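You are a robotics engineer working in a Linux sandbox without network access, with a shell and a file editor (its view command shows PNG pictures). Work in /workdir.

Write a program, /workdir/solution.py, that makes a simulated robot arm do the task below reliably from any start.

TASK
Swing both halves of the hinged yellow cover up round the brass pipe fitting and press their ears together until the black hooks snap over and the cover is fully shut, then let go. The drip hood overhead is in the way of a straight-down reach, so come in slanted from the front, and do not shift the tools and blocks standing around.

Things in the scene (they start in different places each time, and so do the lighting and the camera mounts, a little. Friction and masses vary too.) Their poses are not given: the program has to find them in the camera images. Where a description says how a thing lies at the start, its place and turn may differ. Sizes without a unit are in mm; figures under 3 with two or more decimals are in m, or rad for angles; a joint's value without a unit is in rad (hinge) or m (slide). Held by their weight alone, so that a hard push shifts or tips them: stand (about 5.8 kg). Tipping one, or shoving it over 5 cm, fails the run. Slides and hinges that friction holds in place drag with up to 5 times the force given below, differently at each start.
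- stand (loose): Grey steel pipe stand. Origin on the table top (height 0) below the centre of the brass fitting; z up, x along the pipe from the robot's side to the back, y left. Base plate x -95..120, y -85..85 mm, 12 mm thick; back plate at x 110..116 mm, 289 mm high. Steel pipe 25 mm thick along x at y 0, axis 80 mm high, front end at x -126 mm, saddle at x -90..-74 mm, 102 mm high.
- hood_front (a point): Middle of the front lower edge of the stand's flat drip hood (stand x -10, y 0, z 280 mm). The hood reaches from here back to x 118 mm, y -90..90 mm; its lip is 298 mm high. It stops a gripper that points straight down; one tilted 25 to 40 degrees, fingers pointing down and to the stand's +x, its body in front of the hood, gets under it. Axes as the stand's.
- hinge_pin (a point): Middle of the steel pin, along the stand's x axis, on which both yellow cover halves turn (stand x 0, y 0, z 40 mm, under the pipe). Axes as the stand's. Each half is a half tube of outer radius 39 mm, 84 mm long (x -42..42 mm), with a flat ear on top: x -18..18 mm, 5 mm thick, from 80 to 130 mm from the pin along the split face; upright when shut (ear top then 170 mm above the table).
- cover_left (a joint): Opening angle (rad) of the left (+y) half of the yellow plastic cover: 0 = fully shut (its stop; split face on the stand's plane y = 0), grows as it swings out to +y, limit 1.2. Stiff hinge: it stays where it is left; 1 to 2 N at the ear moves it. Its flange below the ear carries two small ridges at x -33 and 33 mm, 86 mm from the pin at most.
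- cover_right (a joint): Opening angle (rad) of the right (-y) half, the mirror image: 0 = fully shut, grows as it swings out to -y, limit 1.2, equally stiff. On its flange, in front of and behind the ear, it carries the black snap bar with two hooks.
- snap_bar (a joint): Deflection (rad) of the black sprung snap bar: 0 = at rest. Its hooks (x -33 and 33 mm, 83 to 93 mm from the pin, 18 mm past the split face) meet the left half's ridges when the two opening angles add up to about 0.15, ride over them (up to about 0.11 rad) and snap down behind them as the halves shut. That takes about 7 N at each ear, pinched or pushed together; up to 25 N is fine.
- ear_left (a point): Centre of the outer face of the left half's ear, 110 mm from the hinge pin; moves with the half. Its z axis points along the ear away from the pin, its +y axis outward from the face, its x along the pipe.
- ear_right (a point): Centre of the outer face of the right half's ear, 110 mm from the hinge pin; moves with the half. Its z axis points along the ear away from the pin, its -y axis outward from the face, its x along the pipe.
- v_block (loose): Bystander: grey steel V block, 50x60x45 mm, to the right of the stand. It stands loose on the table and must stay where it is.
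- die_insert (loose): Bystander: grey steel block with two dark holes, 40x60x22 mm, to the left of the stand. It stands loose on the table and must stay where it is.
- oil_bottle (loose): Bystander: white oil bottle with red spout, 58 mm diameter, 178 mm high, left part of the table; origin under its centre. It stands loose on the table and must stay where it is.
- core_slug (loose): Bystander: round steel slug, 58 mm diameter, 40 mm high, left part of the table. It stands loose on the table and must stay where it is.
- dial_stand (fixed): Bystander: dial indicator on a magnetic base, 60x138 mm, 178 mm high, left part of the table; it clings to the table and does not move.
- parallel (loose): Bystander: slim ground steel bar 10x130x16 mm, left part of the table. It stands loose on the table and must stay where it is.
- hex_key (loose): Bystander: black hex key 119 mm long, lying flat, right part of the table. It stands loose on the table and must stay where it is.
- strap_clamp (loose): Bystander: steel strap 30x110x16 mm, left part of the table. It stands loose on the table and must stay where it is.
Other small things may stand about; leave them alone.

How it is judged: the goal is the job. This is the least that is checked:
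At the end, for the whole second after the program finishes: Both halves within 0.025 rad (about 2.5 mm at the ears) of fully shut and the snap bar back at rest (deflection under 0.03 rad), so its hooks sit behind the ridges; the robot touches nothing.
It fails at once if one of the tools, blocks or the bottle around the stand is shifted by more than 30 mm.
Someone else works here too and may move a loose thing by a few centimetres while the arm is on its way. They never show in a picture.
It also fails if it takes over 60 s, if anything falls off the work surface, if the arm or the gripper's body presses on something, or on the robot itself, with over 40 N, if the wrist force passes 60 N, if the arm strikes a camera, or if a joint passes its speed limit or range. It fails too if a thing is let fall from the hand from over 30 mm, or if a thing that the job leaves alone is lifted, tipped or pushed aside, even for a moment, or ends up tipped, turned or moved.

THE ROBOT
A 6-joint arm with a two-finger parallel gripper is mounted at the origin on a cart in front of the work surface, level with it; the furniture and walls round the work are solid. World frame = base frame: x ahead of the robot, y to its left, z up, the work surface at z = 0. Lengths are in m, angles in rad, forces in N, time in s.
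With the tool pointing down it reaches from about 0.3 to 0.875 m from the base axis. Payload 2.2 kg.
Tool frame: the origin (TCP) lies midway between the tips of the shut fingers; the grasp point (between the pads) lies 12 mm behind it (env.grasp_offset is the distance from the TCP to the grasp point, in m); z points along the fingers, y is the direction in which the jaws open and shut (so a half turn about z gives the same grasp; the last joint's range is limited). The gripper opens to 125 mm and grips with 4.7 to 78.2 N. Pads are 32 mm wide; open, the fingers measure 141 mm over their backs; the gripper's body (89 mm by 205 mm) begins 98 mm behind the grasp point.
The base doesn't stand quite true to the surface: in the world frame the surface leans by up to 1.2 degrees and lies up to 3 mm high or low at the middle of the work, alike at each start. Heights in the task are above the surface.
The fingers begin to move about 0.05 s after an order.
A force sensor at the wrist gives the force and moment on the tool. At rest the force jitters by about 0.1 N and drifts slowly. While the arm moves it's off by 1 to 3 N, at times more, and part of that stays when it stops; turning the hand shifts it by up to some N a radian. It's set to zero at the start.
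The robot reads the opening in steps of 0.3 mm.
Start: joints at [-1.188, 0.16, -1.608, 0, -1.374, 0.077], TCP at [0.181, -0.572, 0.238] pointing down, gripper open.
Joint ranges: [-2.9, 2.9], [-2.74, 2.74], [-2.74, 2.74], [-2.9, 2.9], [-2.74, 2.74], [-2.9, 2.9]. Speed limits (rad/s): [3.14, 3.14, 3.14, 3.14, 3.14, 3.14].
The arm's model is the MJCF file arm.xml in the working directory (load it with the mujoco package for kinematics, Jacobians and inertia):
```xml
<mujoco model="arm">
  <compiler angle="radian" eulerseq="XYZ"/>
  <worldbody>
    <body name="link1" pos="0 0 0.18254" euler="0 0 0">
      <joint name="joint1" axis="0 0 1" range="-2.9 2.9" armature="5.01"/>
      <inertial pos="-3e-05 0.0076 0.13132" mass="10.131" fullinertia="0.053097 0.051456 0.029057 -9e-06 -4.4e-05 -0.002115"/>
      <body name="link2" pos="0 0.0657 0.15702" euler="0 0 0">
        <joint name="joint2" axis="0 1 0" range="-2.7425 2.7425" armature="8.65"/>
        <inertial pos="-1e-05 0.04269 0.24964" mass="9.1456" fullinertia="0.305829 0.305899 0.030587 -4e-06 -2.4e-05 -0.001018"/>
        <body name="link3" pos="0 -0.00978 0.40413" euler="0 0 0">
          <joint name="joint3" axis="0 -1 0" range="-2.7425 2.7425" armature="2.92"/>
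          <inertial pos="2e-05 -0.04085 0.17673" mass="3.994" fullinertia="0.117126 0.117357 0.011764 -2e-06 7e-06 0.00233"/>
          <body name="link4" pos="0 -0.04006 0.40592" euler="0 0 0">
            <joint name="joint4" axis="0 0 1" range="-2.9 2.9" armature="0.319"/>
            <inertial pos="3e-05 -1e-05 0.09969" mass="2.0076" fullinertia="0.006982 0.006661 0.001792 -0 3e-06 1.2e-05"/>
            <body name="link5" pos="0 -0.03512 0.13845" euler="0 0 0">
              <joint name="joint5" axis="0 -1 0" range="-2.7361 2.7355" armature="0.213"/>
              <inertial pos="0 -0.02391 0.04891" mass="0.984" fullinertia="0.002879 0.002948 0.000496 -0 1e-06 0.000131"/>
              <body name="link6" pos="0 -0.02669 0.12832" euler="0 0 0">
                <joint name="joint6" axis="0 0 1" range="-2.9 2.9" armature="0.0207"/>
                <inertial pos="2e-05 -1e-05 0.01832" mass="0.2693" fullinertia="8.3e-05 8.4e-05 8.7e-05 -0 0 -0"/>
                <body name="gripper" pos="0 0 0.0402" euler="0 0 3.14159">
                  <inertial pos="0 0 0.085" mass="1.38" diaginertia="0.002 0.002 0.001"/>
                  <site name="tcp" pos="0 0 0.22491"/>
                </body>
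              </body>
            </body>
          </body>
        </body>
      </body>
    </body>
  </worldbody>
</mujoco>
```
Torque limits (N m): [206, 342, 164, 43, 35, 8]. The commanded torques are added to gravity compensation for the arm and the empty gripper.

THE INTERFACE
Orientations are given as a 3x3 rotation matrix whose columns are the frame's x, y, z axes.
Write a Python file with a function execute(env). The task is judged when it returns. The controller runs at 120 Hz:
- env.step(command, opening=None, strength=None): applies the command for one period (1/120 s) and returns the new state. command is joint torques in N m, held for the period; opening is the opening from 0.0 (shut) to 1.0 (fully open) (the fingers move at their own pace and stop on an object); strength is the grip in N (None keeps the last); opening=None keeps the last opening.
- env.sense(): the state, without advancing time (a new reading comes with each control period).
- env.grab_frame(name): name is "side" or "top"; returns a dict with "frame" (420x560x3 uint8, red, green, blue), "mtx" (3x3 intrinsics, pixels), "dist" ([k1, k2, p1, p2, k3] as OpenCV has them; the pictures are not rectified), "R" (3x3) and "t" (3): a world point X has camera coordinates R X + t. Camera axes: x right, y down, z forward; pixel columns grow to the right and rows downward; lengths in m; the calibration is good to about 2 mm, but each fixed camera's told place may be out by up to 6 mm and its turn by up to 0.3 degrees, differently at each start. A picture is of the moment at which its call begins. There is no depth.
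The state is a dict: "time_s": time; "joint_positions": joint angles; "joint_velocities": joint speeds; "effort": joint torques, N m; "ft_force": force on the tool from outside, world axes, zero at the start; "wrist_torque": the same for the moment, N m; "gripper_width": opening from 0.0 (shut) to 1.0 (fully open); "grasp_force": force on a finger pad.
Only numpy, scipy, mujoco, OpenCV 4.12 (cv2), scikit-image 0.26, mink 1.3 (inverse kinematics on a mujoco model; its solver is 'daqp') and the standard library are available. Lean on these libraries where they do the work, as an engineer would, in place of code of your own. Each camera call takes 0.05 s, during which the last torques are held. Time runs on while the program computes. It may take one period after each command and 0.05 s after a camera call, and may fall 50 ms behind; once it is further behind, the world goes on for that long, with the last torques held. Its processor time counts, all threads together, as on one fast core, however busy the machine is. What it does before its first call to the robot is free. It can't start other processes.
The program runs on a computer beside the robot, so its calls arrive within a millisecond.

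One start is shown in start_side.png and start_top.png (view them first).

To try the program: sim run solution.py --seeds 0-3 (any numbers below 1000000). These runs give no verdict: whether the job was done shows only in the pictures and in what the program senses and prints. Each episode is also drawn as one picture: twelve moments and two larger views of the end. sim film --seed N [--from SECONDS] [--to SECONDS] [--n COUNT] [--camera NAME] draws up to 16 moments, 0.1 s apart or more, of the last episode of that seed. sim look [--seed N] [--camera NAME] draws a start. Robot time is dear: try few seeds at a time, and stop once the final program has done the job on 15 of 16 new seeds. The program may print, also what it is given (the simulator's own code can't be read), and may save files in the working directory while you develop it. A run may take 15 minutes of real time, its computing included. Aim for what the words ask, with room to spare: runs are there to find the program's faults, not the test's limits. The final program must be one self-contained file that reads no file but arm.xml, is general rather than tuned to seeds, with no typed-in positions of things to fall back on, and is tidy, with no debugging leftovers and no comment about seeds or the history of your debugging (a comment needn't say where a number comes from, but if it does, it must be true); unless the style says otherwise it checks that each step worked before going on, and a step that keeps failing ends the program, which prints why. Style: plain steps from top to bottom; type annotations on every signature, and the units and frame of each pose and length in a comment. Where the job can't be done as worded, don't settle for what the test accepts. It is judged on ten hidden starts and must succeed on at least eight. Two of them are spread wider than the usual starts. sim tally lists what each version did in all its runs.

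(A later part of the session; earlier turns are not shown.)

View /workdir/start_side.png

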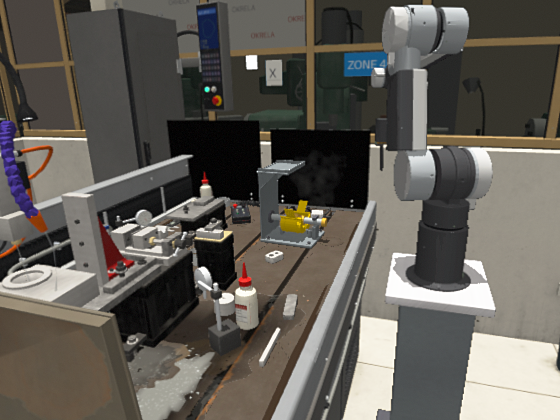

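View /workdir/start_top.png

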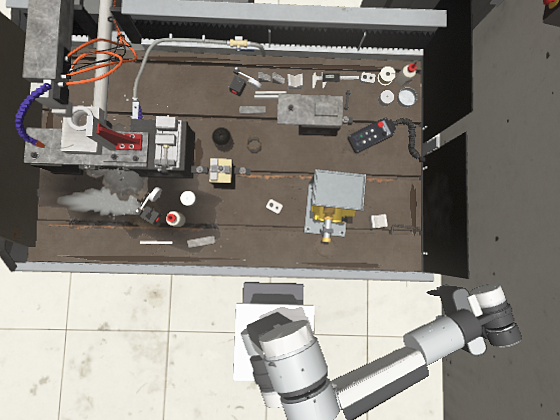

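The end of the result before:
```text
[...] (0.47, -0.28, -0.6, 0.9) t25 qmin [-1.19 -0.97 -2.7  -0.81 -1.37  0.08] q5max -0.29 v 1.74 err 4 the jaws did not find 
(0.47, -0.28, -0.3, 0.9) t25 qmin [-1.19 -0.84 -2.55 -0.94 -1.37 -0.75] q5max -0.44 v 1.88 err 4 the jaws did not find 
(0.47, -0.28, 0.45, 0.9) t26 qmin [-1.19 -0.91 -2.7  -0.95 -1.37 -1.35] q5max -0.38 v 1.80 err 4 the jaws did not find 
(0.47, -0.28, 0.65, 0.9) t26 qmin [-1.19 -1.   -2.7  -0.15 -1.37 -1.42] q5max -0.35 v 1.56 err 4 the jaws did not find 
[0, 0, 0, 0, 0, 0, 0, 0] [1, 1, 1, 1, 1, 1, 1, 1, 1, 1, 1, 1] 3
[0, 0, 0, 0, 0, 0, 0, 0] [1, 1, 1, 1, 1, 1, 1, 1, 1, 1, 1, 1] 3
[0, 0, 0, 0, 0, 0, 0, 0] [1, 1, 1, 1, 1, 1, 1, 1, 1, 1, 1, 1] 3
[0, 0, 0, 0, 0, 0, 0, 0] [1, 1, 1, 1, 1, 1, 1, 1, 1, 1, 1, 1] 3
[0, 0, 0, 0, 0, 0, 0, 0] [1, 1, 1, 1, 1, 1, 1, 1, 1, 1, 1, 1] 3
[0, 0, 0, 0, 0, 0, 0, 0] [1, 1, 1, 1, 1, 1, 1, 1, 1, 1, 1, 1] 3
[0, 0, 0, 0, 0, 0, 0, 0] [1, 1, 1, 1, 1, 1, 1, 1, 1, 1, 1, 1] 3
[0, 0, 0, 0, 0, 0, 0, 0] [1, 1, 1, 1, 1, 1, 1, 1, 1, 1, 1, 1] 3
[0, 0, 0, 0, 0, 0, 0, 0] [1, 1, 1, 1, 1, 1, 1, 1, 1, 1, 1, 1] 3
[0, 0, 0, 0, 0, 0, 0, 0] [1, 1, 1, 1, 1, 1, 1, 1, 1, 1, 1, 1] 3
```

```bash
cd /workdir; python dev/mk.py
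mk(){ cp dev/run.py dev/$1.py; cat >> dev/$1.py <<E
_pic=Robot.picture
def _p(self,c):
    s=_pic(self,c)
    if self.state['time_s']<$2: s['t']=s['t']-s['R']@np.array($3)
    return s
Robot.picture=_p
E
}
mk m1 4.8 "[0.03,0.02,0]"; mk m2 6.6 "[0.015,0.03,0]"
sim run dev/m1.py --seeds 25-25 | grep -v "guarded(12) Fmax [12]\."; sim run dev/m2.py --seeds 26-26 | grep -v "guarded(12) Fmax [12]\."
```

```text
seed 25: ran (34.58 s)
  peaks (forces smoothed over 0.04 s; joint_speed as a share of its limit): {'wrist_N': 8.32, 'joint_speed': 0.65}
  printed:
      0.90  0.90  t=0.7 look [ 5.472e-01 -1.871e-01  5.000e-04] -0.267 [0.49 0.66]
      0.89  0.90  t=3.9 look [ 5.471e-01 -1.873e-01  4.000e-04] -0.265 [0.49 0.65]
    step failed: the stand has been moved
      0.89  0.89  t=7.2 look [ 5.172e-01 -2.070e-01  4.000e-04] -0.262 [0.49 0.66]
      t=12.4 guarded(20) Fmax 6.5 err 0.3
      0.89  0.91  t=15.2 look [ 5.173e-01 -2.072e-01  3.000e-04] -0.264 [0.48 0.24]
      t=19.9 guarded(20) Fmax 8.4 err 0.7
      0.89  0.90  t=22.8 look [ 5.177e-01 -2.069e-01  3.000e-04] -0.262 [0.13 0.23]
      t=29.5 squeeze Fmax 5.6 Fend [-0.9 -1.8 -0.6] grasp 21.8 shift 0.9
      t=30.6 squeeze Fmax 1.2 Fend [-1.2 -0.1 -0. ] grasp 4.7 shift -0.4
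    gap over the ears: 9.4 mm pressed, 10.7 mm after letting go
      0.90  0.90  t=33.3 look [ 5.179e-01 -2.068e-01  2.000e-04] -0.265 [-0.05  0.  ]
    done: the cover is shut
      qmin [-1.19 -0.76 -2.54 -0.84 -1.37 -1.07] qmax [ 0.23  0.17 -1.62  0.83 -0.49  0.96]
      /workdir/dev/log_12318.pkl
seed 25 drawn, picture: /workdir/pics/film_31_25.png
1 run
seed 26: ran (36.45 s)
  peaks (forces smoothed over 0.04 s; joint_speed as a share of its limit): {'wrist_N': 16.51, 'joint_speed': 0.67}
  printed:
      0.91  0.92  t=0.7 look [ 5.555e-01 -1.195e-01  3.000e-04] -0.066 [0.72 0.49]
      0.90  0.92  t=4.2 look [ 5.555e-01 -1.193e-01  3.000e-04] -0.068 [0.72 0.49]
      t=6.4 guarded(12) Fmax 13.7 err 1.1
    step failed: the hand met more than 12 N on its way
      0.90  0.92  t=8.9 look [ 5.408e-01 -1.494e-01  3.000e-04] -0.065 [0.72 0.5 ]
      t=13.7 guarded(20) Fmax 6.2 err 0.2
      0.91  0.92  t=16.5 look [ 5.408e-01 -1.495e-01  3.000e-04] -0.064 [0.71 0.16]
      t=21.8 guarded(20) Fmax 4.3 err 0.2
      0.92  0.91  t=24.6 look [ 5.411e-01 -1.493e-01  1.000e-04] -0.063 [0.18 0.18]
      t=31.3 squeeze Fmax 4.7 Fend [-0.3 -1.3 -0.7] grasp 22.0 shift -6.1
      t=32.5 squeeze Fmax 2.7 Fend [-0.4  1.4 -1.3] grasp 4.7 shift -0.0
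    gap over the ears: 9.4 mm pressed, 10.7 mm after letting go
      0.91  0.90  t=35.1 look [ 5.411e-01 -1.498e-01 -2.000e-04] -0.054 [-0.04 -0.04]
    done: the cover is shut
      qmin [-1.19 -0.76 -2.59 -1.02 -1.37 -1.07] qmax [ 0.41  0.17 -1.62  0.78 -0.46  1.08]
      /workdir/dev/log_53717.pkl
seed 26 drawn, picture: /workdir/pics/film_32_26.png
1 run
```

```bash
cd /workdir; sed -n '1,85p;175,500p' solution.py; awk 'length>120' solution.py
```

```text
"""Shut the hinged yellow cover round the pipe fitting.

The stand's pose and both opening angles come from fitting a drawing of the stand to the two camera pictures.
The backs of the shut fingers swing each half nearly upright, then the jaws pinch the two ears together while
the hand gives way. World frame = robot base frame. Lengths in m, angles in rad, forces in N.
"""
import time
from dataclasses import dataclass
from itertools import product
from typing import Any, Callable

import cv2
import mink
import mujoco
import numpy as np
from scipy.optimize import approx_fprime, least_squares
from scipy.spatial.transform import Rotation

DT = 1 / 120  # control period, s
LEFT, RIGHT = 1, -1  # sign of the stand's y on each half's side
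NAMES = {LEFT: "left", RIGHT: "right"}

# The stand, m.
PIN_HEIGHT = 0.040  # above the table
PIPE_HEIGHT = 0.080  # above the table
EAR_TIP = 0.130  # from the pin
EAR_THICKNESS = 0.005

# The gripper, m.
FULL_OPENING = 0.125
FINGER_THICKNESS = 0.013  # where its back meets an ear

# The plan.
TILT = np.radians(35)  # of the fingers from straight down towards the stand's +x, rad
LOOKOUT = np.array([-0.110, 0.0, 0.320])  # TCP above the hood's lip and clear of both views: stand frame, m
LOOKOUT_TILT = np.radians(27)  # rad
REACH_X = 0.003  # TCP along the pipe when at the ears: stand frame, m
OVERLAP = 0.021  # how far the TCP goes down past an ear's tip, m
RUN_IN = 0.080  # straight approach along the fingers, m
SWING_LEAD = 0.20  # a swing starts this far outside the half, rad
SWING_END = 0.18  # and leaves the half at this angle, rad
PINCHABLE = 0.30  # the open jaws pass round a half at this angle with room to spare, rad
ANGLE_ERROR = 0.10  # allowed on an opening angle told by the cameras, rad
GRIP = 22.0  # N
LIGHT_GRIP = 4.7  # too weak to snap the hooks, N
SHUT_GAP = (0.008, 0.012)  # what the jaws may read over the two ears of a shut cover, m
BUMP_FORCE = 12.0  # ends a move through free space, N
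PUSH_FORCE = 20.0  # ends a swing or a pinch, N
TRIES = 4
LAST_START = 42.0  # no try starts later than this, s


class StepFailed(Exception):
    """A step did not work; the message says why."""


@dataclass
class Pose:
    """A pose of the TCP in the world frame."""

    position: np.ndarray  # m
    turn: Rotation

    def backed(self, distance: float) -> "Pose":
        """This pose drawn back along the fingers by distance (m)."""
        return Pose(self.position - self.turn.apply([0.0, 0.0, distance]), self.turn)


@dataclass
class Stand:
    """What the cameras tell of the stand."""

    origin: np.ndarray  # world frame, m
    yaw: float  # about the world's z, rad
    angles: dict[int, float]  # opening angle of the LEFT and RIGHT half, rad
    top_shot: dict[str, Any]  # the picture from above in which it was found

    def to_world(self, points: np.ndarray) -> np.ndarray:
        """Stand frame (m) to world frame (m)."""
        return Rotation.from_euler("z", self.yaw).apply(points) + self.origin

    def tool_pose(self, point: np.ndarray, tilt: float = TILT, roll: float = 0.0) -> Pose:
        """TCP at point (stand frame, m), jaws across the pipe, fingers tilted (rad), hand leant to +y by roll (rad)."""
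        turn = Rotation.from_euler("ZXY", [self.yaw, -roll, -tilt]) * Rotation.from_euler("x", np.pi)
        return Pose(self.to_world(point), turn)
        self.corner = np.round(project(shot, centre[None])[0]) - size // 2
        window = cv2.getRectSubPix(shot["frame"], (size, size), tuple(self.corner + (size - 1) / 2))
        hue, saturation, value = cv2.split(cv2.cvtColor(window, cv2.COLOR_RGB2HSV).astype(np.float32))
        yellow = np.clip((saturation - 80) / 55, 0, 1) * (hue >= 15) * (hue <= 36) * (value > 60)
        blueness = (window[..., 2] + 1.0) / (window[..., 0] + 1.0)
        grey = np.clip((blueness / np.percentile(blueness, 30) - 1.10) / 0.16, 0, 1)  # bluer than the brown table
        self.seen = np.dstack([yellow, grey]).astype(np.float32)
        self.weight = np.ones_like(self.seen)

    def pixels(self, stand: Stand, points: np.ndarray) -> np.ndarray:
        """Stand frame (m) to window pixels."""
        return project(self.shot, stand.to_world(points)) - self.corner

    def draw(self, stand: Stand, shift: np.ndarray) -> np.ndarray:
        """Shares of yellow and grey that the stand would give, shifted by so many pixels."""
        shapes, colours = zip(*parts(stand))
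        fine = (self.pixels(stand, np.vstack(shapes)) + shift + 0.5) * self.FINE - 0.5
        outlines = np.split(np.int32(fine * 16), np.cumsum([len(shape) for shape in shapes])[:-1])
        canvas = np.zeros((self.size * self.FINE, self.size * self.FINE, 2), np.uint8)
        for outline, colour in zip(outlines, colours):
            cv2.fillConvexPoly(canvas, cv2.convexHull(outline), colour, shift=4)
        return cv2.resize(canvas, (self.size, self.size), interpolation=cv2.INTER_AREA) / np.float32(255)

    def mismatch(self, stand: Stand, shift: np.ndarray) -> np.ndarray:
        """Smoothed difference between the drawing and the picture."""
        return cv2.GaussianBlur((self.draw(stand, shift) - self.seen) * self.weight, (0, 0), 1.2)[::2, ::2].ravel()

    def agreement(self, stand: Stand, shift: np.ndarray) -> float:
        """Intersection over union of the drawing and the picture."""
        drawn, seen = self.draw(stand, shift) * self.weight, self.seen * self.weight
        return float(np.minimum(drawn, seen).sum() / np.maximum(drawn, seen).sum())

    def near(self, stand: Stand, part: np.ndarray) -> np.ndarray:
        """Mask of the pixels on or next to a convex part (stand frame, m)."""
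        mask = np.zeros((self.size, self.size), np.uint8)
        cv2.fillConvexPoly(mask, cv2.convexHull(np.int32(self.pixels(stand, part))), 1)
        return cv2.dilate(mask, np.ones((11, 11), np.uint8))


def share_camera_error(top: dict[str, Any], side: dict[str, Any], point: np.ndarray, shift: np.ndarray) -> np.ndarray:
    """Likeliest correction (world frame, m) of a point (world frame, m) that the side camera sees shift pixels off."""
    pixel_error, height_error = 1.2, 0.003  # expected: of each camera in pixels, of the table's height in m

    def errors(offset: np.ndarray) -> np.ndarray:
        in_top, in_side = (np.diff(project(shot, np.array([point, point + offset])), axis=0)[0] for shot in (top, side))
        return np.r_[in_top / pixel_error, (in_side - shift) / pixel_error, offset[2] / height_error]

    return least_squares(errors, np.zeros(3), method="lm").x


def locate(top_shot: dict[str, Any], side_shot: dict[str, Any], keep_alive: Callable[[], None]) -> Stand:
    """Fit the stand's pose and both opening angles to the two pictures."""
    centre = find_cover(top_shot)
    top, side = View(top_shot, centre, 130), View(side_shot, centre, 100)
    side.weight[..., 1] = 0.0  # from the side the stand's grey does not stand out
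    no_shift = np.zeros(2)

    # Unknowns: world x, y (m), yaw, left and right angle (rad), and the side picture's shift (pixels).
    steps = np.array([0.0015, 0.0015, 0.015, 0.03, 0.03, 0.4, 0.4])

    def as_stand(unknowns: np.ndarray) -> Stand:
        x, y, yaw, left, right = unknowns[:5]
        return Stand(np.array([x, y, 0.0]), yaw, {LEFT: left, RIGHT: right}, top_shot)

    def mismatch(unknowns: np.ndarray) -> np.ndarray:
        keep_alive()
        stand, shift = as_stand(unknowns), unknowns[5:]
        return np.concatenate([top.mismatch(stand, no_shift), side.mismatch(stand, shift), 0.1 * shift])

    def best(guesses: list[np.ndarray]) -> np.ndarray:
        return min(guesses, key=lambda guess: np.sum(mismatch(guess) ** 2))

    def refine(guess: np.ndarray) -> np.ndarray:
        def stepped(counts: np.ndarray) -> np.ndarray:
            return mismatch(guess + steps * counts)

        return guess + steps * least_squares(stepped, np.zeros(len(guess)), lambda c: approx_fprime(c, stepped, 1.0),
                                             method="lm", ftol=2e-3, max_nfev=12).x

    behind = 0.015  # the hood hides the back of the cover, so its middle lies behind that of the patch, m
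    fit = best([np.array([centre[0] + behind * np.cos(yaw), centre[1] + behind * np.sin(yaw), yaw, 0.5, 0.5, 0, 0])
                for yaw in np.arange(-1.5, 1.51, 0.15)])
    fit = refine(fit)
    top.weight[..., 1] = top.near(as_stand(fit), HOOD)  # leaves out the grey of the arm and of the things around
    for index in (3, 4):
        fit = best([np.where(np.arange(len(fit)) == index, angle, fit) for angle in np.arange(0.0, 1.21, 0.1)])
    fit = refine(fit)

    stand, shift = as_stand(fit), fit[5:]
    agreement = min(top.agreement(stand, no_shift), side.agreement(stand, shift))
    if agreement < 0.6:
        raise StepFailed(f"the pictures do not match the stand's shape (agreement {agreement:.2f})")
    stand.origin += share_camera_error(top_shot, side_shot, centre, shift)
    return stand


def has_moved(stand: Stand, top_shot: dict[str, Any]) -> bool:
    """Whether the hood lies elsewhere in this picture from above than in the one in which the stand was found."""
    reach = 16  # of the search, pixels
    before, now = (View(shot, stand.to_world(HOOD_REAR.mean(axis=0)), 120) for shot in (stand.top_shot, top_shot))
    inner = np.s_[reach:-reach, reach:-reach]
    misfit = cv2.matchTemplate(now.seen[..., 1], before.seen[..., 1][inner], cv2.TM_SQDIFF,
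                               mask=before.near(stand, HOOD_REAR)[inner])
    return bool(np.linalg.norm(np.subtract(cv2.minMaxLoc(misfit)[2], reach)) > 1.5)


# ---------------------------------------------------------------- Moving


class Robot:
    """Torque control of the arm along a TCP path, with the gripper, the force sensor and the cameras."""

    RATE = 28.0  # natural frequency of the joint servo, rad/s

    def __init__(self, env: Any) -> None:
        self.env = env
        self.model = mujoco.MjModel.from_xml_path("arm.xml")
        self.data = mujoco.MjData(self.model)
        self.plan = mink.Configuration(self.model)
        # With the elbow folded to its limit, the hand gives up a little of its tilt rather than its position.
        self.task = mink.FrameTask("tcp", "site", position_cost=1.0, orientation_cost=0.08)
        self.limits = [mink.ConfigurationLimit(self.model, min_distance_from_limits=0.05),
                       mink.VelocityLimit(self.model, {f"joint{i}": 2.0 for i in range(1, 7)})]
        self.state = env.sense()
        self.plan.update(self.state["joint_positions"])
        start = self.plan.get_transform_frame_to_world("tcp", "site")
        self.target = Pose(start.translation(), Rotation.from_matrix(start.rotation().as_matrix()))
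        self.opening, self.grip = 0.0, GRIP  # m, N
        self.error_sum = np.zeros(6)  # rad s
        self.smooth_force, self.force_zero = np.zeros(3), np.zeros(3)  # world axes, N
        self.last_step = time.process_time()

    @property
    def force(self) -> np.ndarray:
        """Force on the tool since the last tare: world axes, N."""
        return self.smooth_force - self.force_zero

    @property
    def width(self) -> float:
        """Gap between the pads, m."""
        return self.state["gripper_width"] * FULL_OPENING

    def step(self) -> None:
        """Servo to the target for one control period."""
        self.task.set_target(mink.SE3.from_rotation_and_translation(
            mink.SO3.from_matrix(self.target.turn.as_matrix()), self.target.position))
        speed = mink.solve_ik(self.plan, [self.task], DT, "daqp", damping=1e-5, limits=self.limits)
        error = self.plan.q - self.state["joint_positions"]
        self.plan.integrate_inplace(speed, DT)
        self.error_sum = np.clip(self.error_sum + error * DT, -0.01, 0.01)
        acceleration = (self.RATE ** 2 * (error + 4.0 * self.error_sum)
                        + 1.7 * self.RATE * (speed - self.state["joint_velocities"]))
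        self.data.qpos[:] = self.state["joint_positions"]
        mujoco.mj_forward(self.model, self.data)
        torque = np.zeros(6)
        mujoco.mj_mulM(self.model, self.data, torque, acceleration)
        self.state = self.env.step(torque, opening=self.opening / FULL_OPENING, strength=self.grip)
        self.smooth_force += 0.3 * (self.state["ft_force"] - self.smooth_force)
        self.last_step = time.process_time()

    def hold(self, seconds: float) -> None:
        """Stay at the target."""
        for _ in range(round(seconds / DT)):
            self.step()

    def give_way(self) -> None:
        """Servo for one period, yielding to any force beyond the sensor's error."""
        size = np.linalg.norm(self.force)
        if size > 2.0:
            velocity = 0.003 * (size - 2.0) * self.force / size  # world axes, m/s
            self.target = Pose(self.target.position + velocity * DT, self.target.turn)
        self.step()

    def keep_alive(self) -> None:
        """Keep the servo running during a long computation."""
        if time.process_time() - self.last_step > DT / 2:
            self.step()

    def tare(self) -> None:
        """Come to rest and take the present force as zero."""
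        self.hold(0.15)
        self.force_zero = self.smooth_force.copy()

    def follow(self, path: Callable[[float], Pose], seconds: float, force_limit: float = np.inf) -> None:
        """Run along path(0..1) with a smooth start and stop; stop and fail if the force passes the limit (N)."""
        for t in np.linspace(0.0, 1.0, round(seconds / DT)):
            self.target = path(t ** 3 * (10 - 15 * t + 6 * t ** 2))
            self.step()
            if np.linalg.norm(self.force) > force_limit:
                raise StepFailed(f"the hand met more than {force_limit:.0f} N on its way")

    def move(self, goal: Pose, speed: float, force_limit: float = np.inf) -> None:
        """Go straight to goal at this mean speed (m/s)."""
        start = self.target
        travel, turn = goal.position - start.position, (goal.turn * start.turn.inv()).as_rotvec()
        seconds = max(np.linalg.norm(travel) / speed, np.linalg.norm(turn) / 0.45, 0.4)
        self.follow(lambda s: Pose(start.position + s * travel, Rotation.from_rotvec(s * turn) * start.turn),
                    seconds, force_limit)
        if np.linalg.norm(self.data.site("tcp").xpos - goal.position) > 0.015:
            raise StepFailed(f"the arm did not reach {goal.position.round(3)}")

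    def set_jaws(self, opening: float) -> None:
        """Open or shut the empty jaws to this gap (m) and wait for them."""
        self.opening = opening
        for _ in range(round(2.5 / DT)):
            if abs(self.width - opening) < 0.002:
                return
            self.step()
        raise StepFailed(f"the jaws stopped at {self.width * 1000:.0f} mm instead of {opening * 1000:.0f} mm")

    def picture(self, camera: str) -> dict[str, Any]:
        """Come to rest and take a white-balanced picture."""
        self.hold(0.15)
        shot = self.env.grab_frame(camera)
        self.hold(0.05)
        return white_balanced(shot)

    def look(self) -> Stand:
        """Find the stand."""
        return locate(self.picture("top"), self.picture("side"), self.keep_alive)


# ---------------------------------------------------------------- The steps


def survey(robot: Robot, stand: Stand) -> Stand:
    """Go to the lookout in front of the stand and find the stand afresh."""
    robot.move(stand.tool_pose(LOOKOUT, LOOKOUT_TILT), 0.22)
    return robot.look()


def check_unmoved(robot: Robot, stand: Stand) -> None:
    """Fail if the stand is no longer where it was found."""
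    if has_moved(stand, robot.picture("top")):
        raise StepFailed("the stand has been moved")


def line_up(robot: Robot, stand: Stand, goal: Pose, opening: float) -> None:
    """Stop short of goal with the jaws at opening (m) and check that the stand is still where it was."""
    robot.opening = opening
    robot.move(goal.backed(RUN_IN), 0.15)
    robot.set_jaws(opening)
    check_unmoved(robot, stand)
    robot.tare()


def run_in(robot: Robot, stand: Stand, goal: Pose) -> None:
    """Come in slanted to goal, feeling for a bump, and check the stand once more."""
    robot.move(goal, 0.07, BUMP_FORCE)
    check_unmoved(robot, stand)
    robot.tare()


def withdraw(robot: Robot) -> None:
    """Take any load off the hand and draw it back along the fingers."""
    for _ in range(round(0.4 / DT)):
        robot.give_way()
    robot.move(robot.target.backed(RUN_IN), 0.12)


def swing_pose(stand: Stand, side: int, angle: float) -> Pose:
    """Pose in which the back of the shut fingers lies on the tip of this half's ear, opened by angle (rad)."""
    roll = angle / 3  # leaning with the ear keeps the push from jamming along it, rad
    tip = on_half(np.array([REACH_X, EAR_THICKNESS, EAR_TIP]), side, angle)  # stand frame, m
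    outward = np.array([0.0, side * np.cos(roll), -np.sin(roll)])
    upward = np.array([0.0, side * np.sin(roll), np.cos(roll)])
    return stand.tool_pose(tip + FINGER_THICKNESS * outward - OVERLAP * upward, TILT, side * roll)


def swing_up(robot: Robot, stand: Stand, side: int) -> None:
    """Push one half round its hinge until it is nearly upright."""
    start = stand.angles[side] + SWING_LEAD
    beside_ear = swing_pose(stand, side, start)
    line_up(robot, stand, beside_ear, 0.0)
    try:
        run_in(robot, stand, beside_ear)
        robot.follow(lambda s: swing_pose(stand, side, start + s * (SWING_END - start)),
                     0.6 + (start - SWING_END) / 0.6, PUSH_FORCE)
        robot.move(swing_pose(stand, side, SWING_END + 0.08), 0.05)
    finally:
        withdraw(robot)


def squeeze(robot: Robot, grip: float) -> float:
    """Shut the jaws slowly with this grip (N) while the hand gives way; return the gap left (m)."""
    speed = 0.035  # m/s
    robot.grip, robot.opening = grip, robot.width
    for _ in range(round((robot.width / speed + 0.4) / DT)):
        robot.opening = max(robot.opening - speed * DT, 0.0)
        robot.give_way()
        if np.linalg.norm(robot.force) > PUSH_FORCE:
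            raise StepFailed("the pinch pushes the stand")
    return robot.width


def pinch(robot: Robot, stand: Stand) -> None:
    """Press the ears together, let go, and feel with a light grip that they have stayed together."""
    round_ears = stand.tool_pose(np.array([REACH_X, 0.0, PIN_HEIGHT + EAR_TIP - OVERLAP]))
    line_up(robot, stand, round_ears, FULL_OPENING)
    try:
        run_in(robot, stand, round_ears)
        pressed = squeeze(robot, GRIP)
        robot.set_jaws(pressed + 0.012)
        released = squeeze(robot, LIGHT_GRIP)
    finally:
        robot.grip = GRIP
        robot.set_jaws(min(robot.width + 0.040, FULL_OPENING))
        withdraw(robot)
    print(f"gap over the ears: {pressed * 1000:.1f} mm pressed, {released * 1000:.1f} mm after letting go")
    if not SHUT_GAP[0] < released < SHUT_GAP[1]:
        raise StepFailed("the jaws did not find the two ears together")


def execute(env: Any) -> None:
    """Do the job. After a failed step, look again and do what is still to be done."""
    cv2.setNumThreads(1)
    robot = Robot(env)
    stand = None
    for _ in range(TRIES):
        try:
            # 1. Find the stand, come in front of it and look again.
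            stand = stand or robot.look()
            stand = survey(robot, stand)

            # 2. Swing up each half that the open jaws could not pass round.
            for side in (RIGHT, LEFT):
```

```bash
cd /workdir; sim run solution.py --seeds 100-107 | grep -v "printed:\|drawn" | sed 's/(forces smoothed.*limit)//'
```

```text
seed 100: ran (32.54 s)
  peaks : {'wrist_N': 10.27, 'joint_speed': 0.55}
    gap over the ears: 9.4 mm pressed, 10.7 mm after letting go
    done: the cover is shut
seed 101: ran (32.37 s)
  peaks : {'wrist_N': 7.15, 'joint_speed': 0.51}
    gap over the ears: 9.4 mm pressed, 10.7 mm after letting go
    done: the cover is shut
seed 102: ran (31.64 s)
  peaks : {'wrist_N': 5.88, 'joint_speed': 0.48}
    gap over the ears: 9.4 mm pressed, 10.7 mm after letting go
    done: the cover is shut
seed 103: ran (24.43 s)
  peaks : {'wrist_N': 9.86, 'joint_speed': 0.39}
    gap over the ears: 9.4 mm pressed, 10.7 mm after letting go
    done: the cover is shut
seed 104: ran (32.26 s)
  peaks : {'wrist_N': 6.32, 'joint_speed': 0.54}
    gap over the ears: 9.1 mm pressed, 10.7 mm after letting go
    done: the cover is shut
seed 105: ran (32.06 s)
  peaks : {'wrist_N': 7.36, 'joint_speed': 0.53}
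    gap over the ears: 9.4 mm pressed, 10.7 mm after letting go
    done: the cover is shut
seed 106: ran (32.08 s)
  peaks : {'wrist_N': 8.31, 'joint_speed': 0.53}
    gap over the ears: 9.4 mm pressed, 10.7 mm after letting go
    done: the cover is shut
seed 107: ran (32.32 s)
  peaks : {'wrist_N': 7.85, 'joint_speed': 0.5}
    gap over the ears: 9.4 mm pressed, 11.0 mm after letting go
    done: the cover is shut
8 run
```

```bash
cd /workdir; sim run solution.py --seeds 108-115 | grep -v "printed:" | sed 's/(forces smoothed.*limit)//'; sim tally; ls pics | grep _103
```

```text
seed 108: ran (32.9 s)
  peaks : {'wrist_N': 8.38, 'joint_speed': 0.55}
    gap over the ears: 9.4 mm pressed, 10.7 mm after letting go
    done: the cover is shut
seed 109: ran (32.57 s)
  peaks : {'wrist_N': 6.67, 'joint_speed': 0.6}
    gap over the ears: 9.4 mm pressed, 10.7 mm after letting go
    done: the cover is shut
seed 110: ran (31.33 s)
  peaks : {'wrist_N': 7.02, 'joint_speed': 0.51}
    gap over the ears: 9.4 mm pressed, 10.7 mm after letting go
    done: the cover is shut
seed 111: ran (30.96 s)
  peaks : {'wrist_N': 10.56, 'joint_speed': 0.48}
    gap over the ears: 9.4 mm pressed, 10.7 mm after letting go
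    done: the cover is shut
seed 112: ran (31.98 s)
  peaks : {'wrist_N': 11.4, 'joint_speed': 0.51}
    gap over the ears: 9.4 mm pressed, 10.7 mm after letting go
    done: the cover is shut
seed 113: ran (32.56 s)
  peaks : {'wrist_N': 8.08, 'joint_speed': 0.5}
    gap over the ears: 9.4 mm pressed, 10.7 mm after letting go
    done: the cover is shut
seed 114: ran (31.57 s)
  peaks : {'wrist_N': 8.73, 'joint_speed': 0.48}
    gap over the ears: 9.4 mm pressed, 10.7 mm after letting go
    done: the cover is shut
seed 115: ran (31.39 s)
  peaks : {'wrist_N': 5.98, 'joint_speed': 0.5}
    gap over the ears: 9.4 mm pressed, 10.7 mm after letting go
    done: the cover is shut
seed 108 drawn, picture: /workdir/pics/film_48_108.png
seed 109 drawn, picture: /workdir/pics/film_48_109.png
seed 110 drawn, picture: /workdir/pics/film_48_110.png
seed 111 drawn, picture: /workdir/pics/film_48_111.png
seed 112 drawn, picture: /workdir/pics/film_48_112.png
seed 113 drawn, picture: /workdir/pics/film_48_113.png
seed 114 drawn, picture: /workdir/pics/film_48_114.png
seed 115 drawn, picture: /workdir/pics/film_48_115.png
8 run
version 1, dev/grab.py: 1 runs, on seeds 0; peak wrist force 2 N, highest fall 0 mm, largest shift of a thing to be left alone 0 mm
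version 2, dev/grab.py: 11 runs, on seeds 1-11; peak wrist force 2 N, highest fall 0 mm, largest shift of a thing to be left alone 0 mm
version 3, dev/grab.py: 7 runs, on seeds 1-7; peak wrist force 2 N, highest fall 0 mm, largest shift of a thing to be left alone 0 mm
version 4, dev/run.py: 1 runs, on seeds 0; peak wrist force 1 N, highest fall 0 mm, largest shift of a thing to be left alone 0 mm
version 5, dev/run.py: 1 runs, on seeds 0; peak wrist force 16 N, highest fall 0 mm, largest shift of a thing to be left alone 0 mm
version 6, dev/run.py: 4 runs, on seeds 1-4; peak wrist force 11 N, highest fall 0 mm, largest shift of a thing to be left alone 0 mm
version 7, dev/run.py: 5 runs, on seeds 20-24; peak wrist force 10 N, highest fall 0 mm, largest shift of a thing to be left alone 0 mm
version 8, dev/m1.py: 1 runs, on seeds 25; peak wrist force 8 N, highest fall 0 mm, largest shift of a thing to be left alone 0 mm
version 9, dev/m2.py: 1 runs, on seeds 26; peak wrist force 16 N, highest fall 0 mm, largest shift of a thing to be left alone 0 mm
version 10, solution.py as it stands: 16 runs, on seeds 100-115; peak wrist force 11 N, highest fall 0 mm, largest shift of a thing to be left alone 0 mm
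film_40_103.png
```

View /workdir/pics/film_40_103.png

```bash
cd /workdir; python - <<'E'
import cv2,glob,numpy as np
T=[]
for s in range(100,116):
    im=cv2.imread(glob.glob(f'pics/film_*_{s}.png')[0])[675:,600:]
    m=cv2.inRange(cv2.cvtColor(im,cv2.COLOR_BGR2HSV),(21,170,70),(34,255,255)).astype(np.float32)
    y,x=np.unravel_index(cv2.blur(m,(25,25)).argmax(),m.shape)
    T.append(cv2.convertScaleAbs(cv2.resize(im[y-38:y+26,x-32:x+32],None,fx=6,fy=6,interpolation=cv2.INTER_CUBIC),alpha=1.4,beta=15))
cv2.imwrite('dev/a.png',np.vstack([np.hstack(T[i:i+4]) for i in range(0,16,4)]))
E
```

View /workdir/dev/a.png

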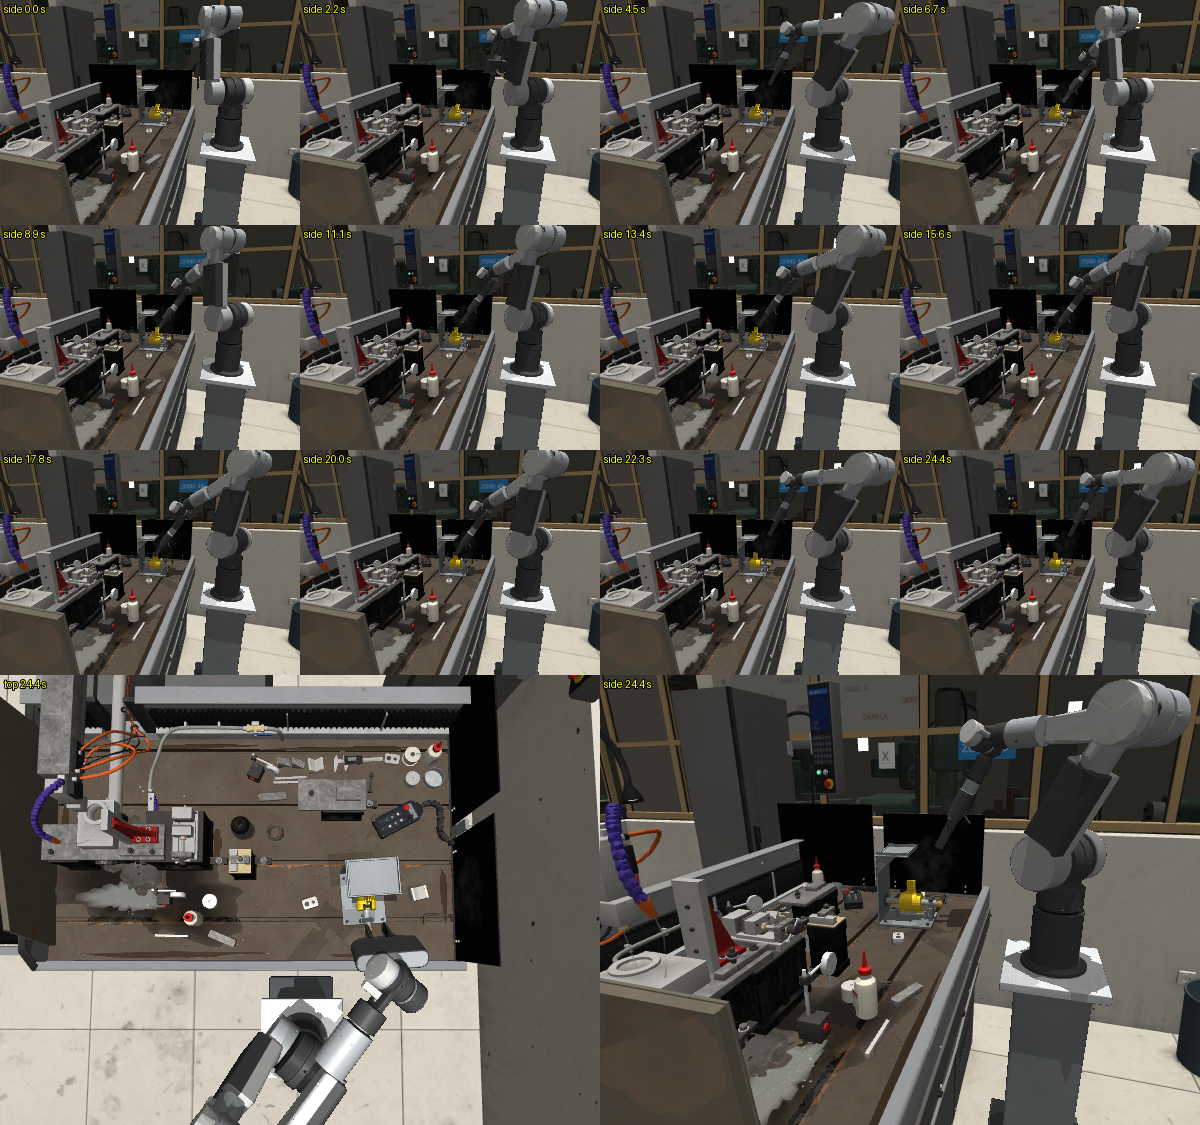

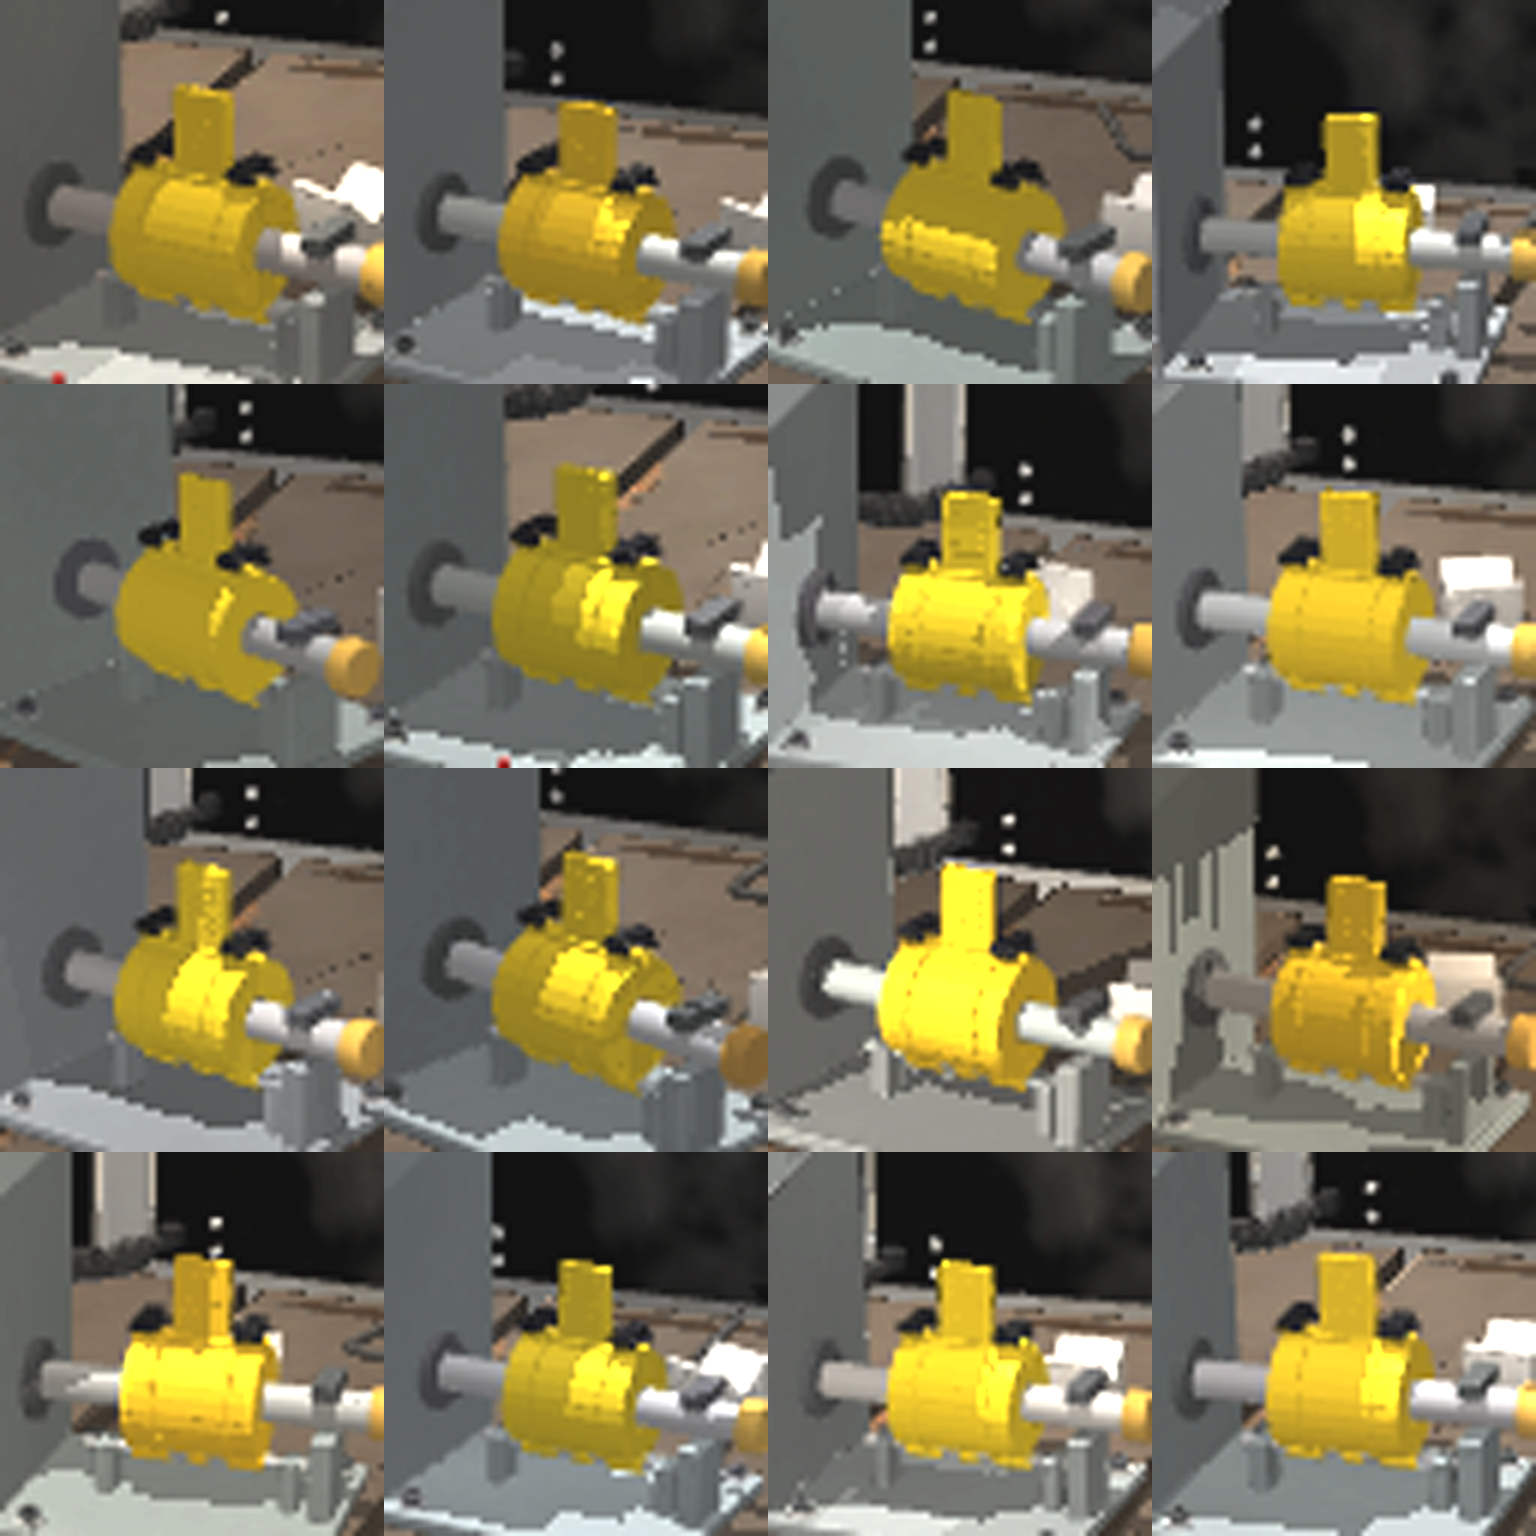

